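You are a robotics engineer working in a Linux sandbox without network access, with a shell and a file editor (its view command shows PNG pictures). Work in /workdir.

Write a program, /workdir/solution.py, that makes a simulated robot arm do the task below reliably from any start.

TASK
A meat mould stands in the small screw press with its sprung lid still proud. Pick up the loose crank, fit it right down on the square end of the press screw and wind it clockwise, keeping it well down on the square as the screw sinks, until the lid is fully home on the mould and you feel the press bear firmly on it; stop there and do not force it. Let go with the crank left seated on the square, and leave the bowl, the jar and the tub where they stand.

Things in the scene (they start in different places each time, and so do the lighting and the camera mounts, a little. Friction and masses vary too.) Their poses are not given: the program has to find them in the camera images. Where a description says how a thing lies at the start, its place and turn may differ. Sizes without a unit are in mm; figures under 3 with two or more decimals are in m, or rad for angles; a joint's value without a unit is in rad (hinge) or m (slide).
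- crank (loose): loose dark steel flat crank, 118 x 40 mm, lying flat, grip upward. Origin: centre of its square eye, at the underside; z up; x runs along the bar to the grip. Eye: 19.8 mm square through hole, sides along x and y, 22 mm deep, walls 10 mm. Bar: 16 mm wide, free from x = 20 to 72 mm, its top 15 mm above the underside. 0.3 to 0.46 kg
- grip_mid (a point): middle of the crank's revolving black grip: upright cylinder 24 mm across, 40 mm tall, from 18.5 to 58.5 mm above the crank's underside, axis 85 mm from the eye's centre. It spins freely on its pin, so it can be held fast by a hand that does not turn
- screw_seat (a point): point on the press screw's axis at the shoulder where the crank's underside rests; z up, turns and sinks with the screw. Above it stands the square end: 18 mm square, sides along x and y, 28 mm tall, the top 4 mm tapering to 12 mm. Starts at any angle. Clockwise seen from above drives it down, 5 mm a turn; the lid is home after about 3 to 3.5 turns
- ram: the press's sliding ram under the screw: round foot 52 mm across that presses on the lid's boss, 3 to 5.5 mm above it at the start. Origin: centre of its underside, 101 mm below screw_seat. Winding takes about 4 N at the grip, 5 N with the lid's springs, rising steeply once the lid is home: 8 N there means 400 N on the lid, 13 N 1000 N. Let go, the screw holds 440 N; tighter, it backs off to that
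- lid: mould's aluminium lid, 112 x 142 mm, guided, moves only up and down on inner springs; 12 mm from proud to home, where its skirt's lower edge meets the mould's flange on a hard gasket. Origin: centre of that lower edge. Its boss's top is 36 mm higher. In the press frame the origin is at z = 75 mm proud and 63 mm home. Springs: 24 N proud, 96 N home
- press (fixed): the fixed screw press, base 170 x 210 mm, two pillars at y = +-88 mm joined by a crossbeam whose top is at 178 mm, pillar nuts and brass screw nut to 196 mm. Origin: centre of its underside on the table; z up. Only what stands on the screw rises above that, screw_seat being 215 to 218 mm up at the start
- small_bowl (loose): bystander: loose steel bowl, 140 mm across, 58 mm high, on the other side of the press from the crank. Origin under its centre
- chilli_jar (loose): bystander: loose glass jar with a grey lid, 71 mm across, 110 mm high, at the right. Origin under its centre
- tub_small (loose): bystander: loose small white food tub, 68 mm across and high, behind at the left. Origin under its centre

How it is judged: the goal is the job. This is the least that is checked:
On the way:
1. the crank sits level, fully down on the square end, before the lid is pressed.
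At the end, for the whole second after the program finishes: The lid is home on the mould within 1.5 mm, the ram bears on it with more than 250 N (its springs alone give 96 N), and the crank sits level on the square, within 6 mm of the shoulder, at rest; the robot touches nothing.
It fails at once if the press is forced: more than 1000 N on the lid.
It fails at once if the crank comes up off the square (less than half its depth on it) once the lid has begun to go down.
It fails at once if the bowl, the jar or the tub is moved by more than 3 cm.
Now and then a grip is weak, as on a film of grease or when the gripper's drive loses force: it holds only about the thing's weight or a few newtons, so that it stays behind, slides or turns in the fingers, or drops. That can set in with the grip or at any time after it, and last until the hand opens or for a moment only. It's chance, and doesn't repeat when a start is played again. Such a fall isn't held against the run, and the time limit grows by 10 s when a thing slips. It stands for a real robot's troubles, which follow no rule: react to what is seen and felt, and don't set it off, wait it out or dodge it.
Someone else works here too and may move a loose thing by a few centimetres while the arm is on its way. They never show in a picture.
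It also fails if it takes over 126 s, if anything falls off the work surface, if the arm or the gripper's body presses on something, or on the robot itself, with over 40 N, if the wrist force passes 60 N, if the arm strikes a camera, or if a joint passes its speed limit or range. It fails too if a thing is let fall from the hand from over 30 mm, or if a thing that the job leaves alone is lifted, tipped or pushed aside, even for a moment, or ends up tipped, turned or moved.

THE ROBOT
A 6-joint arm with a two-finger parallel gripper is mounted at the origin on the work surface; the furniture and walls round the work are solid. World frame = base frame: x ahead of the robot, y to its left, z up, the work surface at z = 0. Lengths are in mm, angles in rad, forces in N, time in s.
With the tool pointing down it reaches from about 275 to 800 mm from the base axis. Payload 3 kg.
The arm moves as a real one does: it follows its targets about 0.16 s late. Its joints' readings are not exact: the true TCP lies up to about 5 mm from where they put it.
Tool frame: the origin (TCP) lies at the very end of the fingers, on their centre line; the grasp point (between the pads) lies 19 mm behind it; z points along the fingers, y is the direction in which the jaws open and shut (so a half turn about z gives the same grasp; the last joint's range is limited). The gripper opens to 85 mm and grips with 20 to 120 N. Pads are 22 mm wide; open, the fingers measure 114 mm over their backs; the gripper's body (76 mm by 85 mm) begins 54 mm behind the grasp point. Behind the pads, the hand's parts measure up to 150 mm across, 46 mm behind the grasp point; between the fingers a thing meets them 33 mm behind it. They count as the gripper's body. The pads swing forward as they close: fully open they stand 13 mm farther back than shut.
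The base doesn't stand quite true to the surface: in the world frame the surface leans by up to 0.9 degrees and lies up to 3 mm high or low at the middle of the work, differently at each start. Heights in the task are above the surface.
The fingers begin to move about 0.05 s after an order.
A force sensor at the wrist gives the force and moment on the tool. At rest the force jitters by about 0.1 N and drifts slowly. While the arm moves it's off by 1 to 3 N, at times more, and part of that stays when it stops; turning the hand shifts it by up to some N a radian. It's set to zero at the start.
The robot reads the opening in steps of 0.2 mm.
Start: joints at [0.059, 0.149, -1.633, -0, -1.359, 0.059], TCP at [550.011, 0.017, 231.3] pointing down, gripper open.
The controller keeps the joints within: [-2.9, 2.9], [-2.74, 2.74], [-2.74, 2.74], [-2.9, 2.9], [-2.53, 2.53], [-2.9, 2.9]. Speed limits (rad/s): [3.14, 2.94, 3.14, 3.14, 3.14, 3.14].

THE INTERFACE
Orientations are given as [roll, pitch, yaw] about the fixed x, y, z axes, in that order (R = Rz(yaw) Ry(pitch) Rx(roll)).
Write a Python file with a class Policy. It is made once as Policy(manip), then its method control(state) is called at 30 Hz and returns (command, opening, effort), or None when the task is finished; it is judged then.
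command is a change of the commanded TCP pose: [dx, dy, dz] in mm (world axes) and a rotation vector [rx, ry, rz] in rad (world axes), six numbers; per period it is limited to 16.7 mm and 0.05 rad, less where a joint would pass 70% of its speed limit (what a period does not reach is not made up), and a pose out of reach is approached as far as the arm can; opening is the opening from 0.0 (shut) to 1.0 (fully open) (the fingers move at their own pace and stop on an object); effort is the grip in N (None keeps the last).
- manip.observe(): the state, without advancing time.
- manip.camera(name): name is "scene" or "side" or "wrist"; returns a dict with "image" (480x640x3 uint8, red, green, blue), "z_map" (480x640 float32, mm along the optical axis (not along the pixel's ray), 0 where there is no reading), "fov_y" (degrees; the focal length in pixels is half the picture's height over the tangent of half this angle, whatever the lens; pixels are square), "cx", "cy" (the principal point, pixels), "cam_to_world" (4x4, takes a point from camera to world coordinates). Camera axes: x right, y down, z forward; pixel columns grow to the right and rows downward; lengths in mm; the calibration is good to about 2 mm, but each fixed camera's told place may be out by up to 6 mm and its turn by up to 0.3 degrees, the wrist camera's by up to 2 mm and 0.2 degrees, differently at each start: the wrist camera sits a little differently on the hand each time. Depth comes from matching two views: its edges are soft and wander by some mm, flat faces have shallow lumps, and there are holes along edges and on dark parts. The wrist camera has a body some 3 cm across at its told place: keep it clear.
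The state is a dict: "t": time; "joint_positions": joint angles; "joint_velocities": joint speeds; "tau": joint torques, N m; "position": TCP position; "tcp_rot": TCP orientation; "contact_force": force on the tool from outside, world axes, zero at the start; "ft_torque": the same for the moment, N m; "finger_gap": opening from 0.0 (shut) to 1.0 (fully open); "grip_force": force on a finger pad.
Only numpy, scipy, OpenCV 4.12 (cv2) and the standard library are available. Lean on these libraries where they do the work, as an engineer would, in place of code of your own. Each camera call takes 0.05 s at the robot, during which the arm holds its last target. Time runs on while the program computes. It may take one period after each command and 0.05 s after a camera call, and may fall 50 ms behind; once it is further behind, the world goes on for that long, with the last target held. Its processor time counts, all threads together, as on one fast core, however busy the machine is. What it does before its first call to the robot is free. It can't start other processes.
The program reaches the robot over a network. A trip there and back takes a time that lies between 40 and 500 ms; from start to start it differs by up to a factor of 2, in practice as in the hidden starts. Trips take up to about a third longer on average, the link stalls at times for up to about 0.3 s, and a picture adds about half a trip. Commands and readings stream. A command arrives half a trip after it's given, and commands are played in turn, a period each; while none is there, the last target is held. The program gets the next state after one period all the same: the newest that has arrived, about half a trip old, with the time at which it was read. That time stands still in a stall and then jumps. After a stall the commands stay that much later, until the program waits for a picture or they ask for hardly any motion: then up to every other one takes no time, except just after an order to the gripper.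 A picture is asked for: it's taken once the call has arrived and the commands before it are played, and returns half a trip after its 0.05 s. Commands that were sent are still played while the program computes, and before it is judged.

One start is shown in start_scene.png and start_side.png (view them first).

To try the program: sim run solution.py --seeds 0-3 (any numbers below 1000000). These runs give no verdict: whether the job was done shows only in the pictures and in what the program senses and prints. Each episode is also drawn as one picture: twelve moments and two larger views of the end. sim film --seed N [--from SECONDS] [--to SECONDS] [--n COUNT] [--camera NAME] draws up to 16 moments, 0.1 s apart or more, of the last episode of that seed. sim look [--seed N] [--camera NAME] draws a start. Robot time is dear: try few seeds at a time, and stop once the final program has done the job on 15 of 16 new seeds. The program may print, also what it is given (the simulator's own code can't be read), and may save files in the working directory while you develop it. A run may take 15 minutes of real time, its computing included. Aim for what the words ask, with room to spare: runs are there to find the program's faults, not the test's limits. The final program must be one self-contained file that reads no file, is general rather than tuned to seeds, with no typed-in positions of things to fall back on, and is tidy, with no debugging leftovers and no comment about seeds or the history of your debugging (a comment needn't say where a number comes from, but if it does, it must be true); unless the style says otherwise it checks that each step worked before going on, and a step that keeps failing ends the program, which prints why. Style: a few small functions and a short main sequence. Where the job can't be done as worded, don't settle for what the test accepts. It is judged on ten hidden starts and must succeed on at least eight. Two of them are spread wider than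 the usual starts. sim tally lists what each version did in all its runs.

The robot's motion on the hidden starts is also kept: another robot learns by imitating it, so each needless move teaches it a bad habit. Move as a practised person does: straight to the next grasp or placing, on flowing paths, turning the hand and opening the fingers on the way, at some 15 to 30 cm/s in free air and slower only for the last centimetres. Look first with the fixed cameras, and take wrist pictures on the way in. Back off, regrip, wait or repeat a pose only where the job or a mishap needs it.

View /workdir/start_scene.png

View /workdir/start_side.png

```bash
cd /workdir; ls -la; sim --help; sim run --help; sim film --help; sim look --help; python3 -c "import sys,numpy,scipy,cv2;print(sys.version,numpy.__version__,scipy.__version__)"; nproc; python3 -c "import matplotlib"
```

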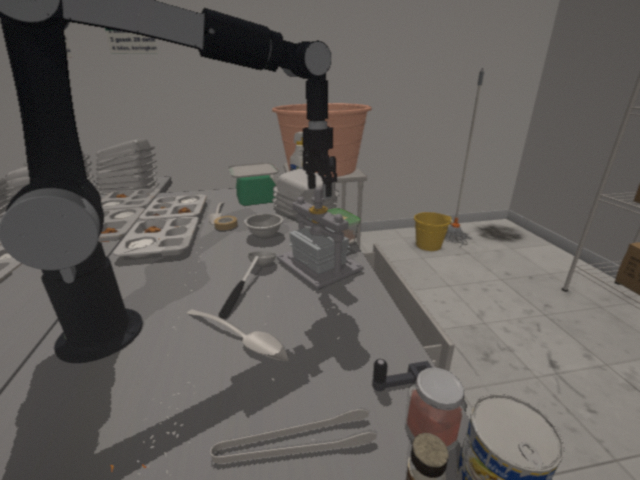

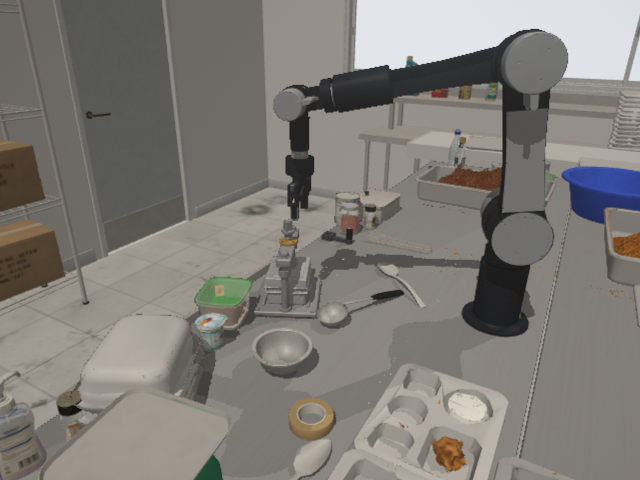

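```text
total 744
drwxr-xr-x  3 agent agent   4096 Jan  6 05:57 .
drwxr-xr-x 23 root  root    4096 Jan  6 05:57 ..
drwxr-xr-x  2 agent agent   4096 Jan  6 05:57 pics
-rw-r--r--  1 agent agent 402328 Jan  1  1970 start_scene.png
-rw-r--r--  1 agent agent 343403 Jan  1  1970 start_side.png
usage: sim [-h] {run,look,film,tally} ...

positional arguments:
  {run,look,film,tally}

options:
  -h, --help            show this help message and exit
usage: sim run [-h] [--seeds SEEDS] [--film] program

positional arguments:
  program

options:
  -h, --help     show this help message and exit
  --seeds SEEDS
  --film
usage: sim film [-h] [--seed SEED] [--from START] [--to STOP] [--n N]
                [--camera CAMERA]

options:
  -h, --help       show this help message and exit
  --seed SEED
  --from START
  --to STOP
  --n N
  --camera CAMERA
usage: sim look [-h] [--seed SEED] [--camera CAMERA]

options:
  -h, --help       show this help message and exit
  --seed SEED
  --camera CAMERA
3.13.15 (main, Aug  5 2026, 12:25:43) [GCC 15.3.0] 2.3.5 1.16.1
4
Traceback (most recent call last):
  File "<string>", line 1, in <module>
    import matplotlib
ModuleNotFoundError: No module named 'matplotlib'
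```

```bash
cd /workdir; mkdir -p data; cat > probe.py <<'E'
import numpy as np, pickle, time, os
class Policy:
    def __init__(s,m):
        s.m=m; s.n=0
    def control(s,st):
        d={'st':st}
        for c in ('scene','side','wrist'):
            d[c]=s.m.camera(c); print(c, s.m.observe()['t'])
        print(st)
        for c in ('scene','side','wrist'): print(c,{k:v for k,v in d[c].items() if k not in('image','z_map')})
        k=len([f for f in os.listdir('/workdir/data') if f.startswith('start')])
        pickle.dump(d,open(f'/workdir/data/start{k}.pkl','wb'))
        return None
E
sim run probe.py --seeds 0-3; ls data pics
```

```text
seed 0: ran (2.9 s)
  peaks (forces smoothed over 0.04 s; joint_speed as a share of its limit): {'wrist_N': 0.01, 'joint_speed': 0.0}
  printed:
    scene 0.375
    side 0.9083
    wrist 1.4417
    {'t': 0.0, 'joint_positions': array([ 5.88955692e-02,  1.49595823e-01, -1.63352086e+00,  8.60523976e-05,
           -1.35950253e+00,  5.88668256e-02]), 'joint_velocities': array([ 0.00075408, -0.00035033, -0.0012186 , -0.00056107, -0.00152921,
           -0.00012612]), 'tau': array([-2.01587291e-01, -2.51114451e+01,  2.01873326e+01, -7.13928485e-01,
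            1.36122159e-02,  3.92799268e-03]), 'position': array([5.49761590e+02, 2.66569271e-02, 2.30766771e+02]), 'tcp_rot': array([-3.14156907e+00,  1.02973007e-03,  1.06654044e-05]), 'contact_force': array([0., 0., 0.]), 'ft_torque': array([-4.51649696e-05, -6.35485552e-04,  3.84411819e-04]), 'grip_force': 0.0, 'finger_gap': 0.9994730679156908}
    scene {'fov_y': 70.85254975346574, 'cx': 314.91173771576746, 'cy': 234.6048972505104, 'cam_to_world': array([[ 9.07230344e-01, -1.98034262e-01,  3.71100437e-01,
             1.79308222e+02],
           [-4.19317779e-01, -3.56043498e-01,  8.35108154e-01,
            -7.44157730e+02],
           [-3.32521290e-02, -9.13244468e-01, -4.06052751e-01,
             4.90861182e+02],
           [ 0.00000000e+00,  0.00000000e+00,  0.00000000e+00,
             1.00000000e+00]])}
    side {'fov_y': 54.746144538604, 'cx': 320.82109042607306, 'cy': 240.2373441545747, 'cam_to_world': array([[-9.64397381e-01, -9.40524819e-02,  2.47167600e-01,
             1.68924181e+02],
           [-2.64035465e-01,  3.95205723e-01, -8.79828227e-01,
             1.13440971e+03],
           [-1.49320218e-02, -9.13765050e-01, -4.05968555e-01,
             6.87874007e+02],
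           [ 0.00000000e+00,  0.00000000e+00,  0.00000000e+00,
             1.00000000e+00]])}
    wrist {'fov_y': 68.22096146482822, 'cx': 315.9503436186351, 'cy': 238.1189718918789, 'cam_to_world': array([[-1.09880334e-05, -9.48570466e-01, -3.16566061e-01,
             6.30680673e+02],
           [-9.99999990e-01,  5.56639714e-05, -1.32083540e-04,
             4.53657164e+00],
           [ 1.42911869e-04,  3.16566057e-01, -9.48570457e-01,
             3.73184303e+02],
           [ 0.00000000e+00,  0.00000000e+00,  0.00000000e+00,
             1.00000000e+00]])}
seed 1: ran (2.32 s)
  peaks (forces smoothed over 0.04 s; joint_speed as a share of its limit): {'wrist_N': 0.01, 'joint_speed': 0.0}
  printed:
    scene 0.2417
    side 0.5833
    wrist 0.925
    {'t': 0.0, 'joint_positions': array([ 5.89052757e-02,  1.49603062e-01, -1.63354492e+00,  6.88589115e-05,
           -1.35950281e+00,  5.89076287e-02]), 'joint_velocities': array([-0.00022665,  0.0002683 , -0.0011796 , -0.00011765,  0.00147055,
            0.0011412 ]), 'tau': array([-4.87841186e-02, -3.39019710e+01,  2.55083626e+01, -6.96034092e-01,
            5.25579621e-02,  9.20358128e-03]), 'position': array([5.49751417e+02, 2.60284124e-02, 2.30751791e+02]), 'tcp_rot': array([-3.14158775e+00,  1.06026209e-03, -1.68272385e-05]), 'contact_force': array([0., 0., 0.]), 'ft_torque': array([0.00736564, 0.00491014, 0.00277545]), 'grip_force': 0.0, 'finger_gap': 0.9994730679156908}
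    scene {'fov_y': 70.85254975346574, 'cx': 314.91173771576746, 'cy': 234.6048972505104, 'cam_to_world': array([[ 9.03999435e-01, -1.91237569e-01,  3.82378364e-01,
             2.01548375e+02],
           [-4.27326939e-01, -3.76358445e-01,  8.22037717e-01,
            -7.21240530e+02],
           [-1.32931680e-02, -9.06522208e-01, -4.21948786e-01,
             5.01022635e+02],
           [ 0.00000000e+00,  0.00000000e+00,  0.00000000e+00,
             1.00000000e+00]])}
    side {'fov_y': 54.746144538604, 'cx': 320.82109042607306, 'cy': 240.2373441545747, 'cam_to_world': array([[-9.68815131e-01, -1.08394894e-01,  2.22817839e-01,
             1.95029200e+02],
           [-2.47728763e-01,  4.04617113e-01, -8.80292822e-01,
             1.14567927e+03],
           [ 5.26333619e-03, -9.08039393e-01, -4.18851714e-01,
             7.01437830e+02],
           [ 0.00000000e+00,  0.00000000e+00,  0.00000000e+00,
             1.00000000e+00]])}
    wrist {'fov_y': 68.22096146482822, 'cx': 315.9503436186351, 'cy': 238.1189718918789, 'cam_to_world': array([[-1.65567530e-05, -9.48570471e-01, -3.16566047e-01,
             6.30678529e+02],
           [-9.99999989e-01,  6.15912918e-05, -1.32253374e-04,
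             4.53220187e+00],
           [ 1.44949357e-04,  3.16566042e-01, -9.48570461e-01,
             3.73185702e+02],
           [ 0.00000000e+00,  0.00000000e+00,  0.00000000e+00,
             1.00000000e+00]])}
seed 2: ran (2.98 s)
  peaks (forces smoothed over 0.04 s; joint_speed as a share of its limit): {'wrist_N': 0.01, 'joint_speed': 0.0}
  printed:
    scene 0.3917
    side 0.95
    wrist 1.5083
    {'t': 0.0, 'joint_positions': array([ 5.89330161e-02,  1.49612159e-01, -1.63353170e+00,  8.51529126e-05,
           -1.35951375e+00,  5.89201075e-02]), 'joint_velocities': array([-3.81275963e-04, -7.72588770e-04,  5.82749314e-04,  3.79075810e-04,
            3.59117227e-05, -1.07308131e-03]), 'tau': array([-2.33681555e-01, -2.52146140e+01,  2.01667666e+01, -7.17746553e-01,
            7.77806104e-03, -7.05180815e-03]), 'position': array([5.49752593e+02, 4.64324767e-02, 2.30752510e+02]), 'tcp_rot': array([-3.14157227e+00,  1.06801761e-03, -4.98242632e-06]), 'contact_force': array([0., 0., 0.]), 'ft_torque': array([-0.00011307,  0.00107007,  0.00080693]), 'grip_force': 0.0, 'finger_gap': 0.9994730679156908}
    scene {'fov_y': 70.85254975346574, 'cx': 314.91173771576746, 'cy': 234.6048972505104, 'cam_to_world': array([[ 9.08483331e-01, -1.71523355e-01,  3.81100741e-01,
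             1.73199784e+02],
           [-4.17911951e-01, -3.78882337e-01,  8.25710468e-01,
            -7.45517886e+02],
           [ 2.76370949e-03, -9.09410751e-01, -4.15889948e-01,
             4.93729299e+02],
           [ 0.00000000e+00,  0.00000000e+00,  0.00000000e+00,
             1.00000000e+00]])}
    side {'fov_y': 54.746144538604, 'cx': 320.82109042607306, 'cy': 240.2373441545747, 'cam_to_world': array([[-9.63685005e-01, -8.65383628e-02,  2.52630805e-01,
             1.89565375e+02],
           [-2.65502968e-01,  4.11903640e-01, -8.71690063e-01,
             1.13277771e+03],
           [-2.86249173e-02, -9.07108871e-01, -4.19921553e-01,
             7.04346219e+02],
           [ 0.00000000e+00,  0.00000000e+00,  0.00000000e+00,
             1.00000000e+00]])}
    wrist {'fov_y': 68.22096146482822, 'cx': 315.9503436186351, 'cy': 238.1189718918789, 'cam_to_world': array([[-1.03198335e-05, -9.48570530e-01, -3.16565868e-01,
             6.30682520e+02],
           [-9.99999990e-01,  5.49666150e-05, -1.32104822e-04,
             4.53716435e+00],
           [ 1.42711296e-04,  3.16565864e-01, -9.48570521e-01,
             3.73181005e+02],
           [ 0.00000000e+00,  0.00000000e+00,  0.00000000e+00,
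             1.00000000e+00]])}
seed 3: ran (2.51 s)
  peaks (forces smoothed over 0.04 s; joint_speed as a share of its limit): {'wrist_N': 0.01, 'joint_speed': 0.0}
  printed:
    scene 0.2833
    side 0.6917
    wrist 1.0917
    {'t': 0.0, 'joint_positions': array([ 5.89089281e-02,  1.49615866e-01, -1.63354458e+00,  8.12936842e-05,
           -1.35947197e+00,  5.88996871e-02]), 'joint_velocities': array([-0.00070639,  0.00064615,  0.00014899,  0.00071296, -0.00044018,
           -0.00076259]), 'tau': array([-1.82392176e-02, -3.49516944e+01,  2.00854354e+01, -6.90166683e-01,
           -1.38942922e-02, -1.47730372e-03]), 'position': array([5.49760341e+02, 3.24425238e-02, 2.30744308e+02]), 'tcp_rot': array([-3.14157453e+00,  1.04263365e-03, -7.84235536e-06]), 'contact_force': array([0., 0., 0.]), 'ft_torque': array([-0.00579856,  0.00090821,  0.00442039]), 'grip_force': 0.0, 'finger_gap': 0.9994730679156908}
    scene {'fov_y': 70.85254975346574, 'cx': 314.91173771576746, 'cy': 234.6048972505104, 'cam_to_world': array([[ 9.18908793e-01, -1.28978552e-01,  3.72788363e-01,
             1.76608594e+02],
           [-3.92815152e-01, -3.85666459e-01,  8.34839888e-01,
            -7.30822726e+02],
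           [ 3.60955282e-02, -9.13578631e-01, -4.05057030e-01,
             4.96659701e+02],
           [ 0.00000000e+00,  0.00000000e+00,  0.00000000e+00,
             1.00000000e+00]])}
    side {'fov_y': 54.746144538604, 'cx': 320.82109042607306, 'cy': 240.2373441545747, 'cam_to_world': array([[-9.55363646e-01, -1.31792580e-01,  2.64406920e-01,
             1.58107357e+02],
           [-2.95247523e-01,  3.94264206e-01, -8.70278482e-01,
             1.13462034e+03],
           [ 1.04500622e-02, -9.09497912e-01, -4.15577123e-01,
             6.87921708e+02],
           [ 0.00000000e+00,  0.00000000e+00,  0.00000000e+00,
             1.00000000e+00]])}
    wrist {'fov_y': 68.22096146482822, 'cx': 315.9503436186351, 'cy': 238.1189718918789, 'cam_to_world': array([[-1.90973249e-05, -9.48570727e-01, -3.16565278e-01,
             6.30683898e+02],
           [-9.99999989e-01,  6.38341205e-05, -1.30948832e-04,
             4.53112387e+00],
           [ 1.44421895e-04,  3.16565272e-01, -9.48570718e-01,
             3.73180763e+02],
           [ 0.00000000e+00,  0.00000000e+00,  0.00000000e+00,
             1.00000000e+00]])}
4 run
data:
start0.pkl
start1.pkl
start2.pkl
start3.pkl

pics:
```

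```bash
cd /workdir; cat > util.py <<'E'
import numpy as np, cv2, pickle
def cloud(c):
    z=c['z_map']; f=240/np.tan(np.radians(c['fov_y'])/2)
    v,u=np.mgrid[:480,:640]
    P=np.stack([(u-c['cx'])/f*z,(v-c['cy'])/f*z,z],-1)
    T=c['cam_to_world']; return P@T[:3,:3].T+T[:3,3], z>0
def topview(c,x0=200,x1=800,y0=-550,y1=450,s=1.0,zmax=260,zmin=-10):
    P,ok=cloud(c); ok&=(P[...,2]<zmax)&(P[...,2]>-30)
    p=P[ok]; col=c['image'][ok][:,::-1]; o=np.argsort(p[:,2]); p=p[o]; col=col[o]
    H,W=int((x1-x0)*s),int((y1-y0)*s)
    r=((x1-p[:,0])*s).astype(int); q=((y1-p[:,1])*s).astype(int)
    k=(r>=0)&(r<H-1)&(q>=0)&(q<W-1)
    a=np.zeros((H,W,3),np.uint8); b=a.copy()
    hc=cv2.applyColorMap(np.clip((p[:,2]-zmin)/(zmax-zmin)*255,0,255).astype(np.uint8)[:,None],cv2.COLORMAP_TURBO)[:,0]
    for i in (0,1):
      for j in (0,1):
        a[r[k]+i,q[k]+j]=col[k]; b[r[k]+i,q[k]+j]=hc[k]
    return a,b
E
python3 -c "
from util import *
rows=[]
for k in range(4):
    d=pickle.load(open(f'data/start{k}.pkl','rb'))
    rows.append(np.hstack([d[c]['image'][...,::-1] for c in ('scene','side','wrist')]))
cv2.imwrite('pics/a.png',np.vstack(rows))
d=pickle.load(open(f'data/start0.pkl','rb'))
cv2.imwrite('pics/b.png',np.vstack([np.hstack(topview(d[c])) for c in ('scene','side','wrist')]))
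"
```

View /workdir/pics/a.png

View /workdir/pics/b.png

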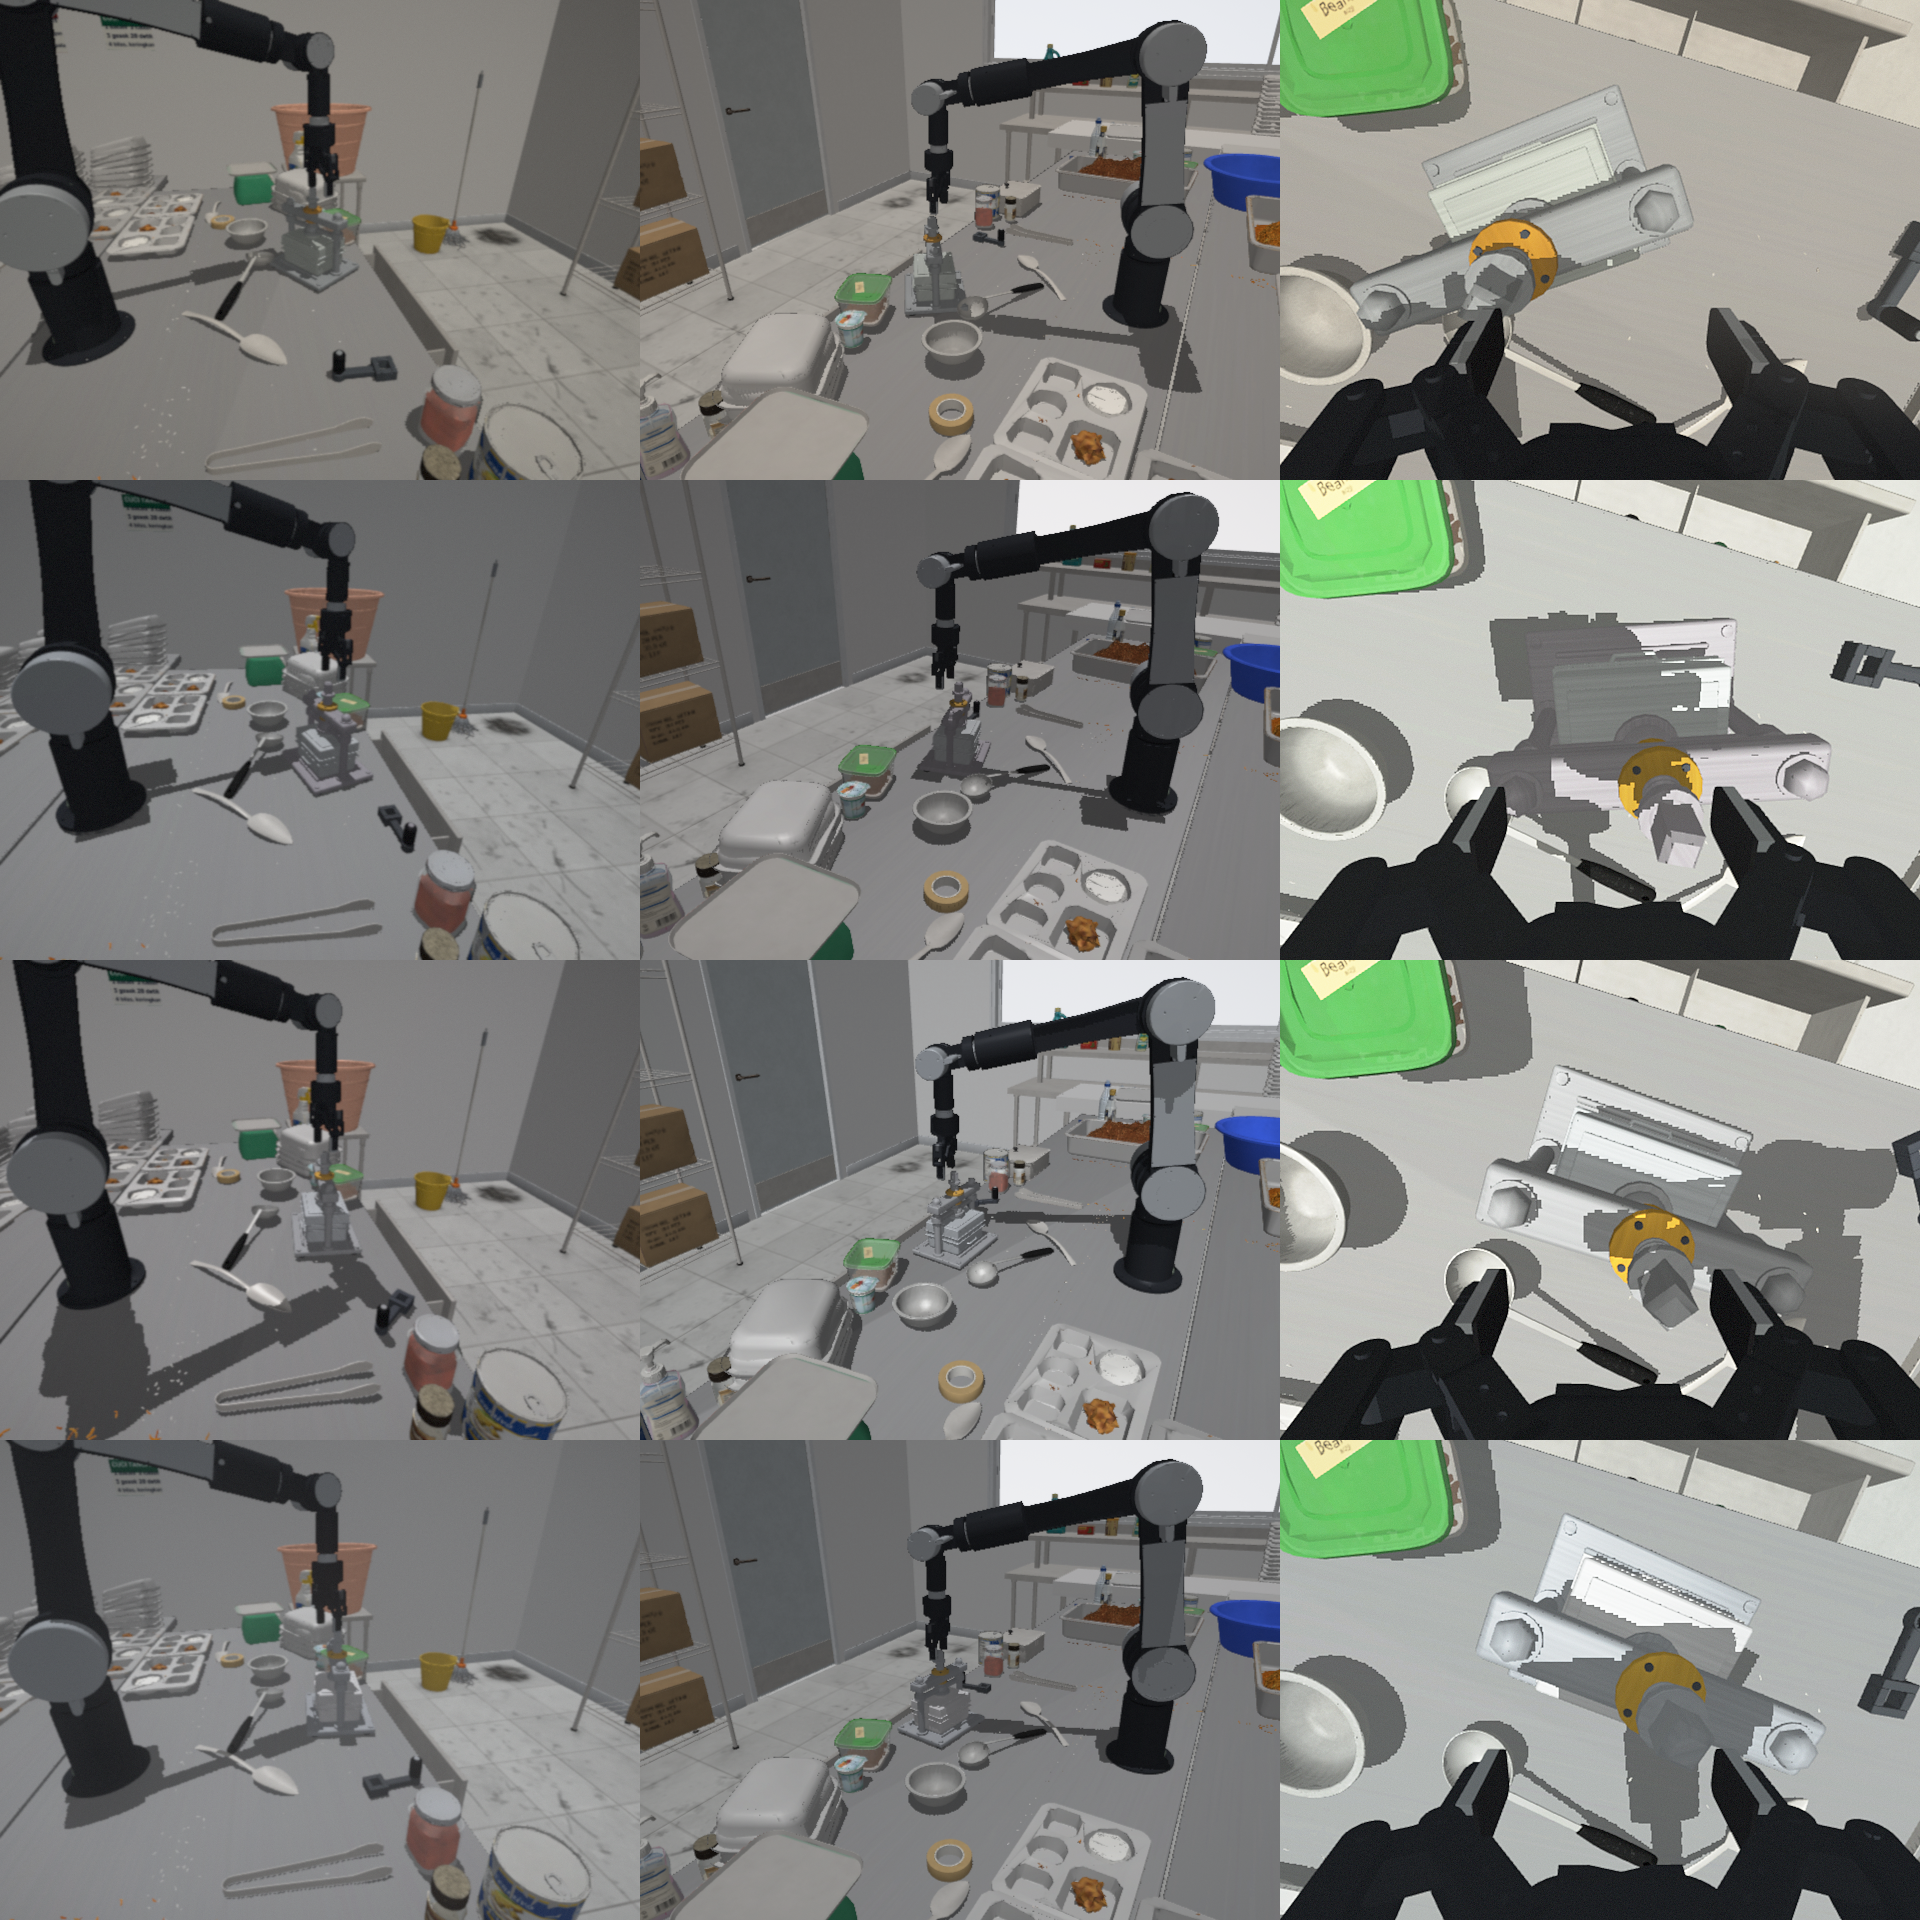

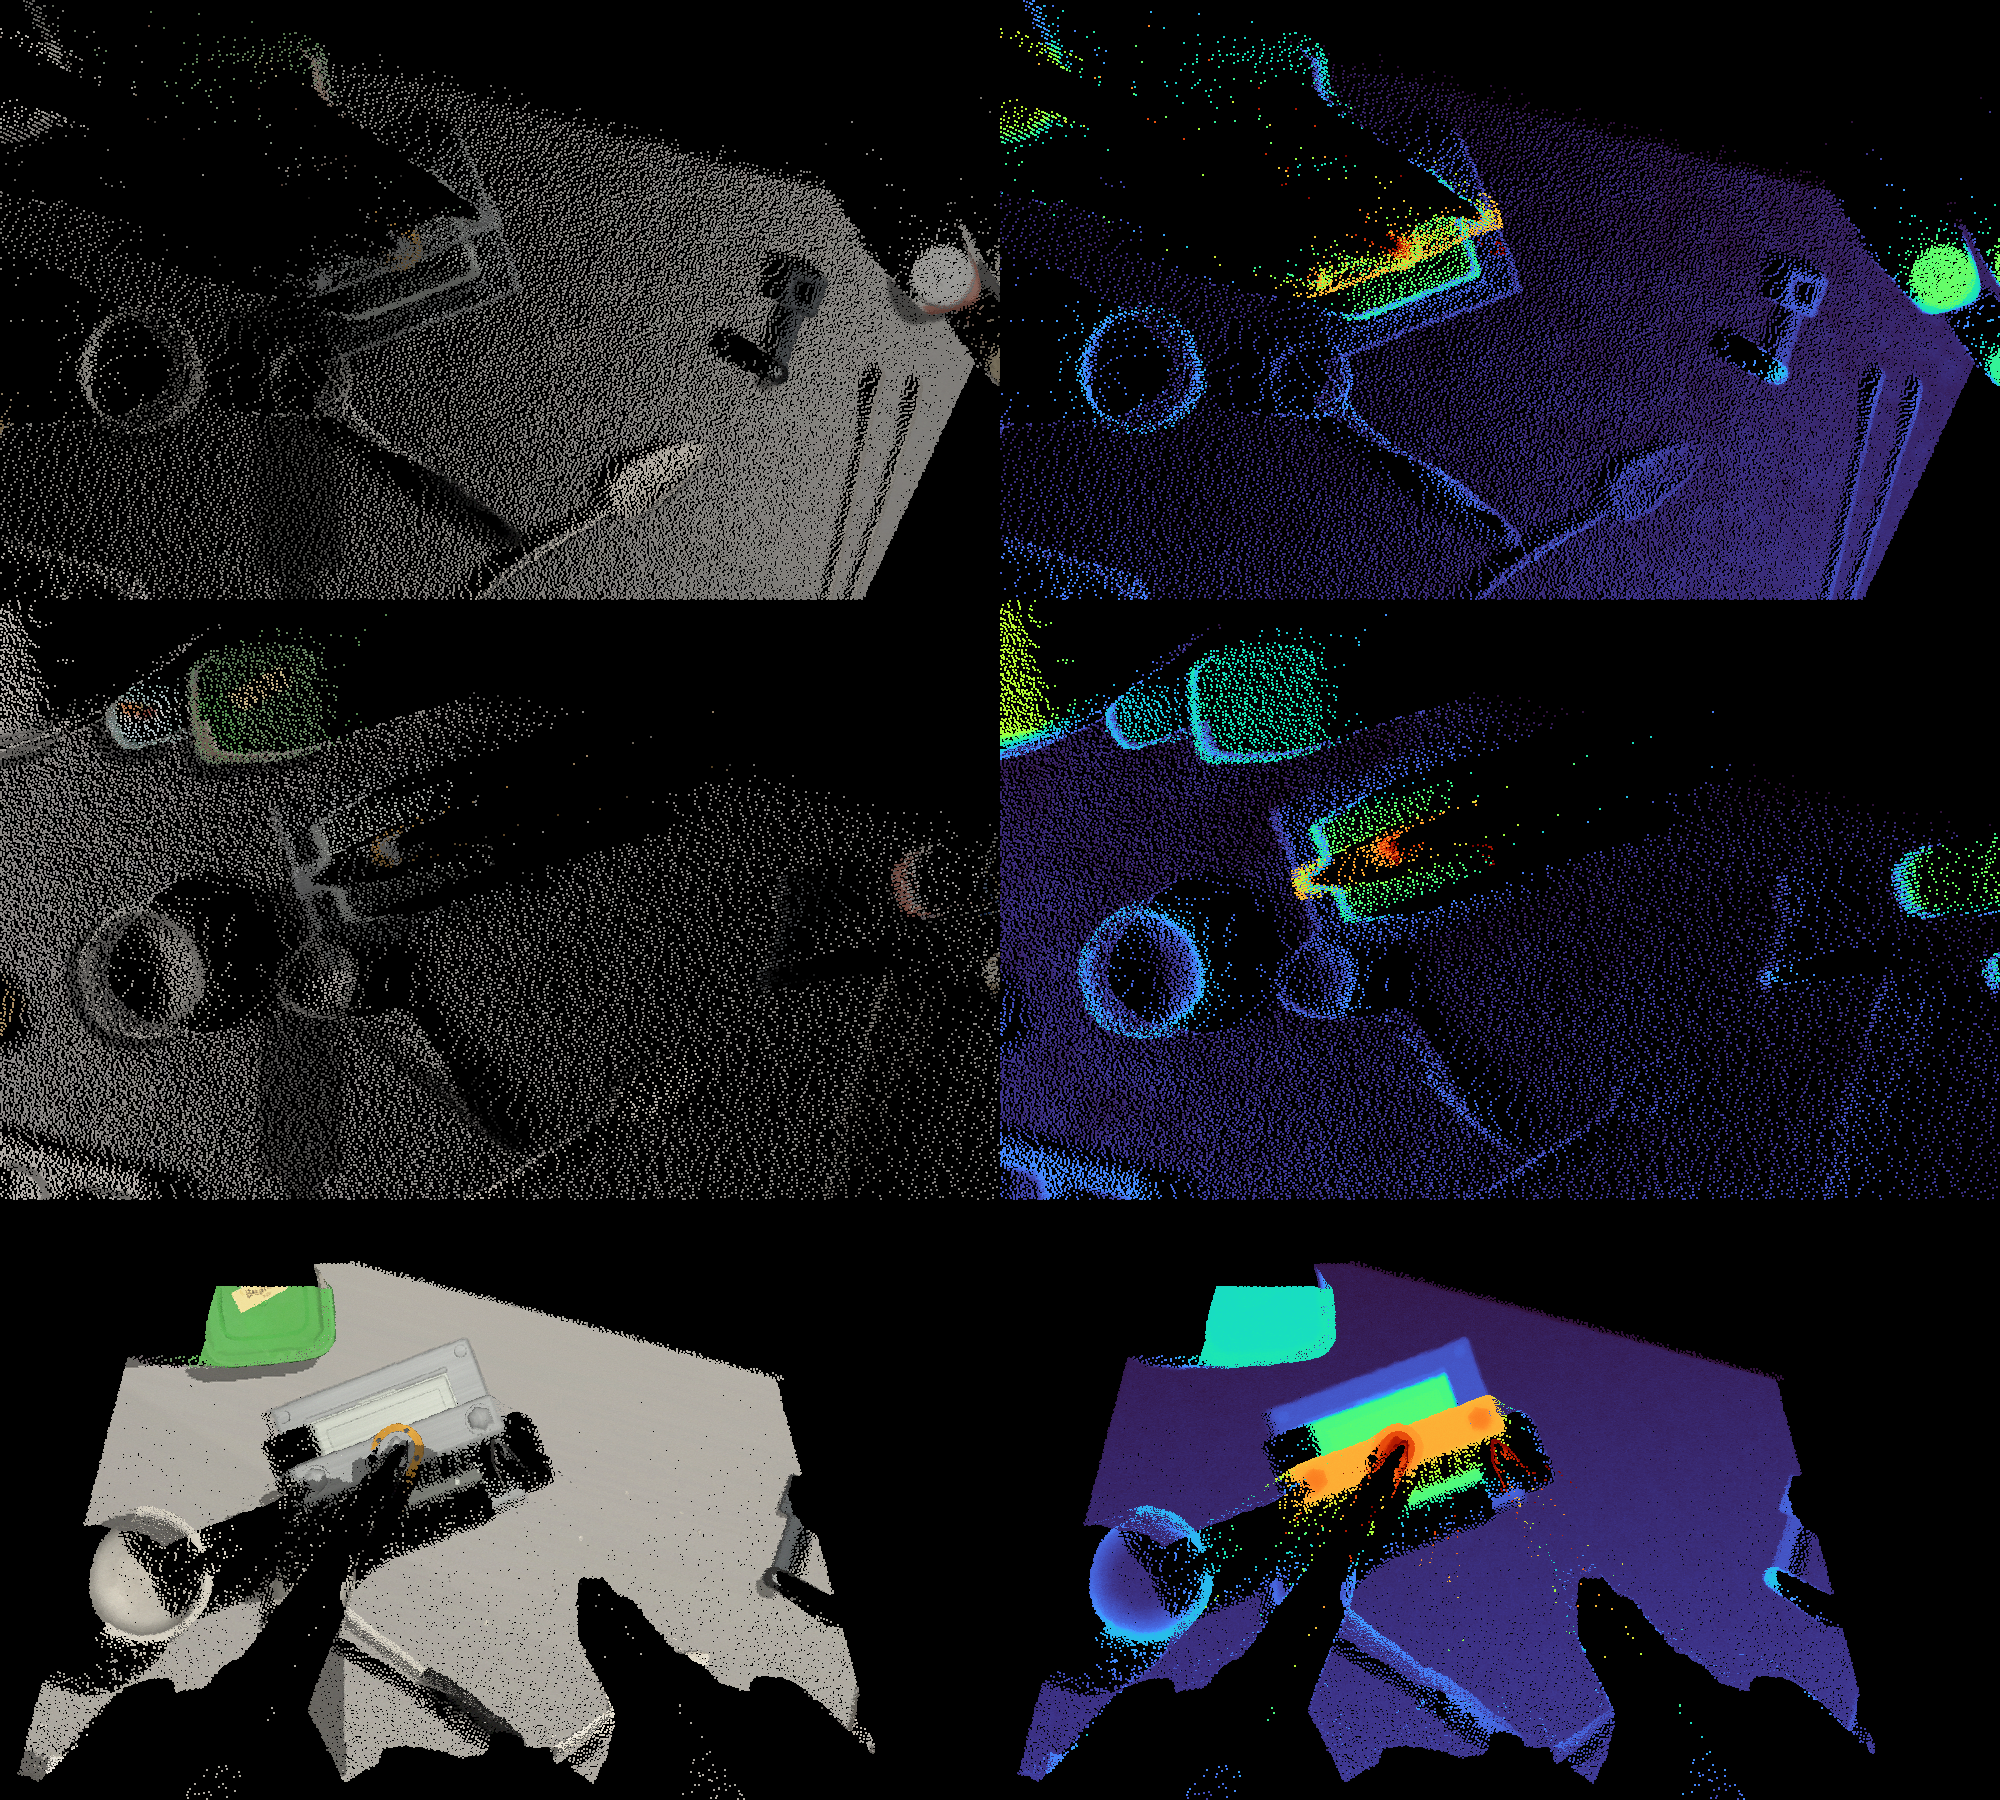

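```bash
cd /workdir; python3 -c "
from util import *
rows=[]
for k in range(4):
    d=pickle.load(open(f'data/start{k}.pkl','rb')); c=d['wrist']
    P,ok=cloud(c); im=c['image'].astype(float)
    br=(im[...,0]>1.15*im[...,1])&(im[...,1]>1.6*im[...,2])&ok&(P[...,2]>150)
    v,u=np.nonzero(br); u0=int(u.mean()); v0=int(v.mean())+30
    print(np.median(P[br],0), np.percentile(P[br][:,2],[5,25,50,75,95]))
    sl=(slice(v0-80,v0+80),slice(u0-80,u0+80))
    a=cv2.resize(c['image'][sl][...,::-1],None,fx=3,fy=3,interpolation=cv2.INTER_NEAREST)
    h=cv2.applyColorMap(np.clip((P[...,2]-170)/85*255,0,255).astype(np.uint8),cv2.COLORMAP_TURBO); h[~ok]=0
    b=cv2.resize(h[sl],None,fx=3,fy=3,interpolation=cv2.INTER_NEAREST)
    m=np.median(P[br],0)
    t=topview(c,m[0]-50,m[0]+30,m[1]-40,m[1]+40,6,255,170)
    rows.append(np.hstack([a,b,t[1]]))
cv2.imwrite('pics/a.png',np.vstack(rows))
rows=[]
for k in range(4):
    d=pickle.load(open(f'data/start{k}.pkl','rb')); c=d['scene']
    P,ok=cloud(c)
    sl=(slice(300,420),slice(310,470))
    h=cv2.applyColorMap(np.clip((P[...,2]+10)/85*255,0,255).astype(np.uint8),cv2.COLORMAP_TURBO); h[~ok]=0
    rows.append(cv2.resize(np.vstack([c['image'][sl][...,::-1],h[sl]]),None,fx=3,fy=3,interpolation=cv2.INTER_NEAREST))
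cv2.imwrite('pics/b.png',np.hstack(rows))
"
```

View /workdir/pics/a.png

View /workdir/pics/b.png

```text
[564.07892093  43.31743916 183.29324141] [177.95161401 182.19457251 183.29324141 184.31076826 185.63646317]
[533.75808711 -29.07158685 182.95619136] [177.40924954 181.86888976 182.95619136 184.01587078 185.32537954]
[545.64992699 -24.30763071 183.61488777] [177.98121599 182.47428569 183.61488777 184.67769989 185.98584683]
[568.81455606 -23.58248399 187.1228777 ] [182.38926549 186.08553417 187.1228777  188.16701345 189.52699591]
```

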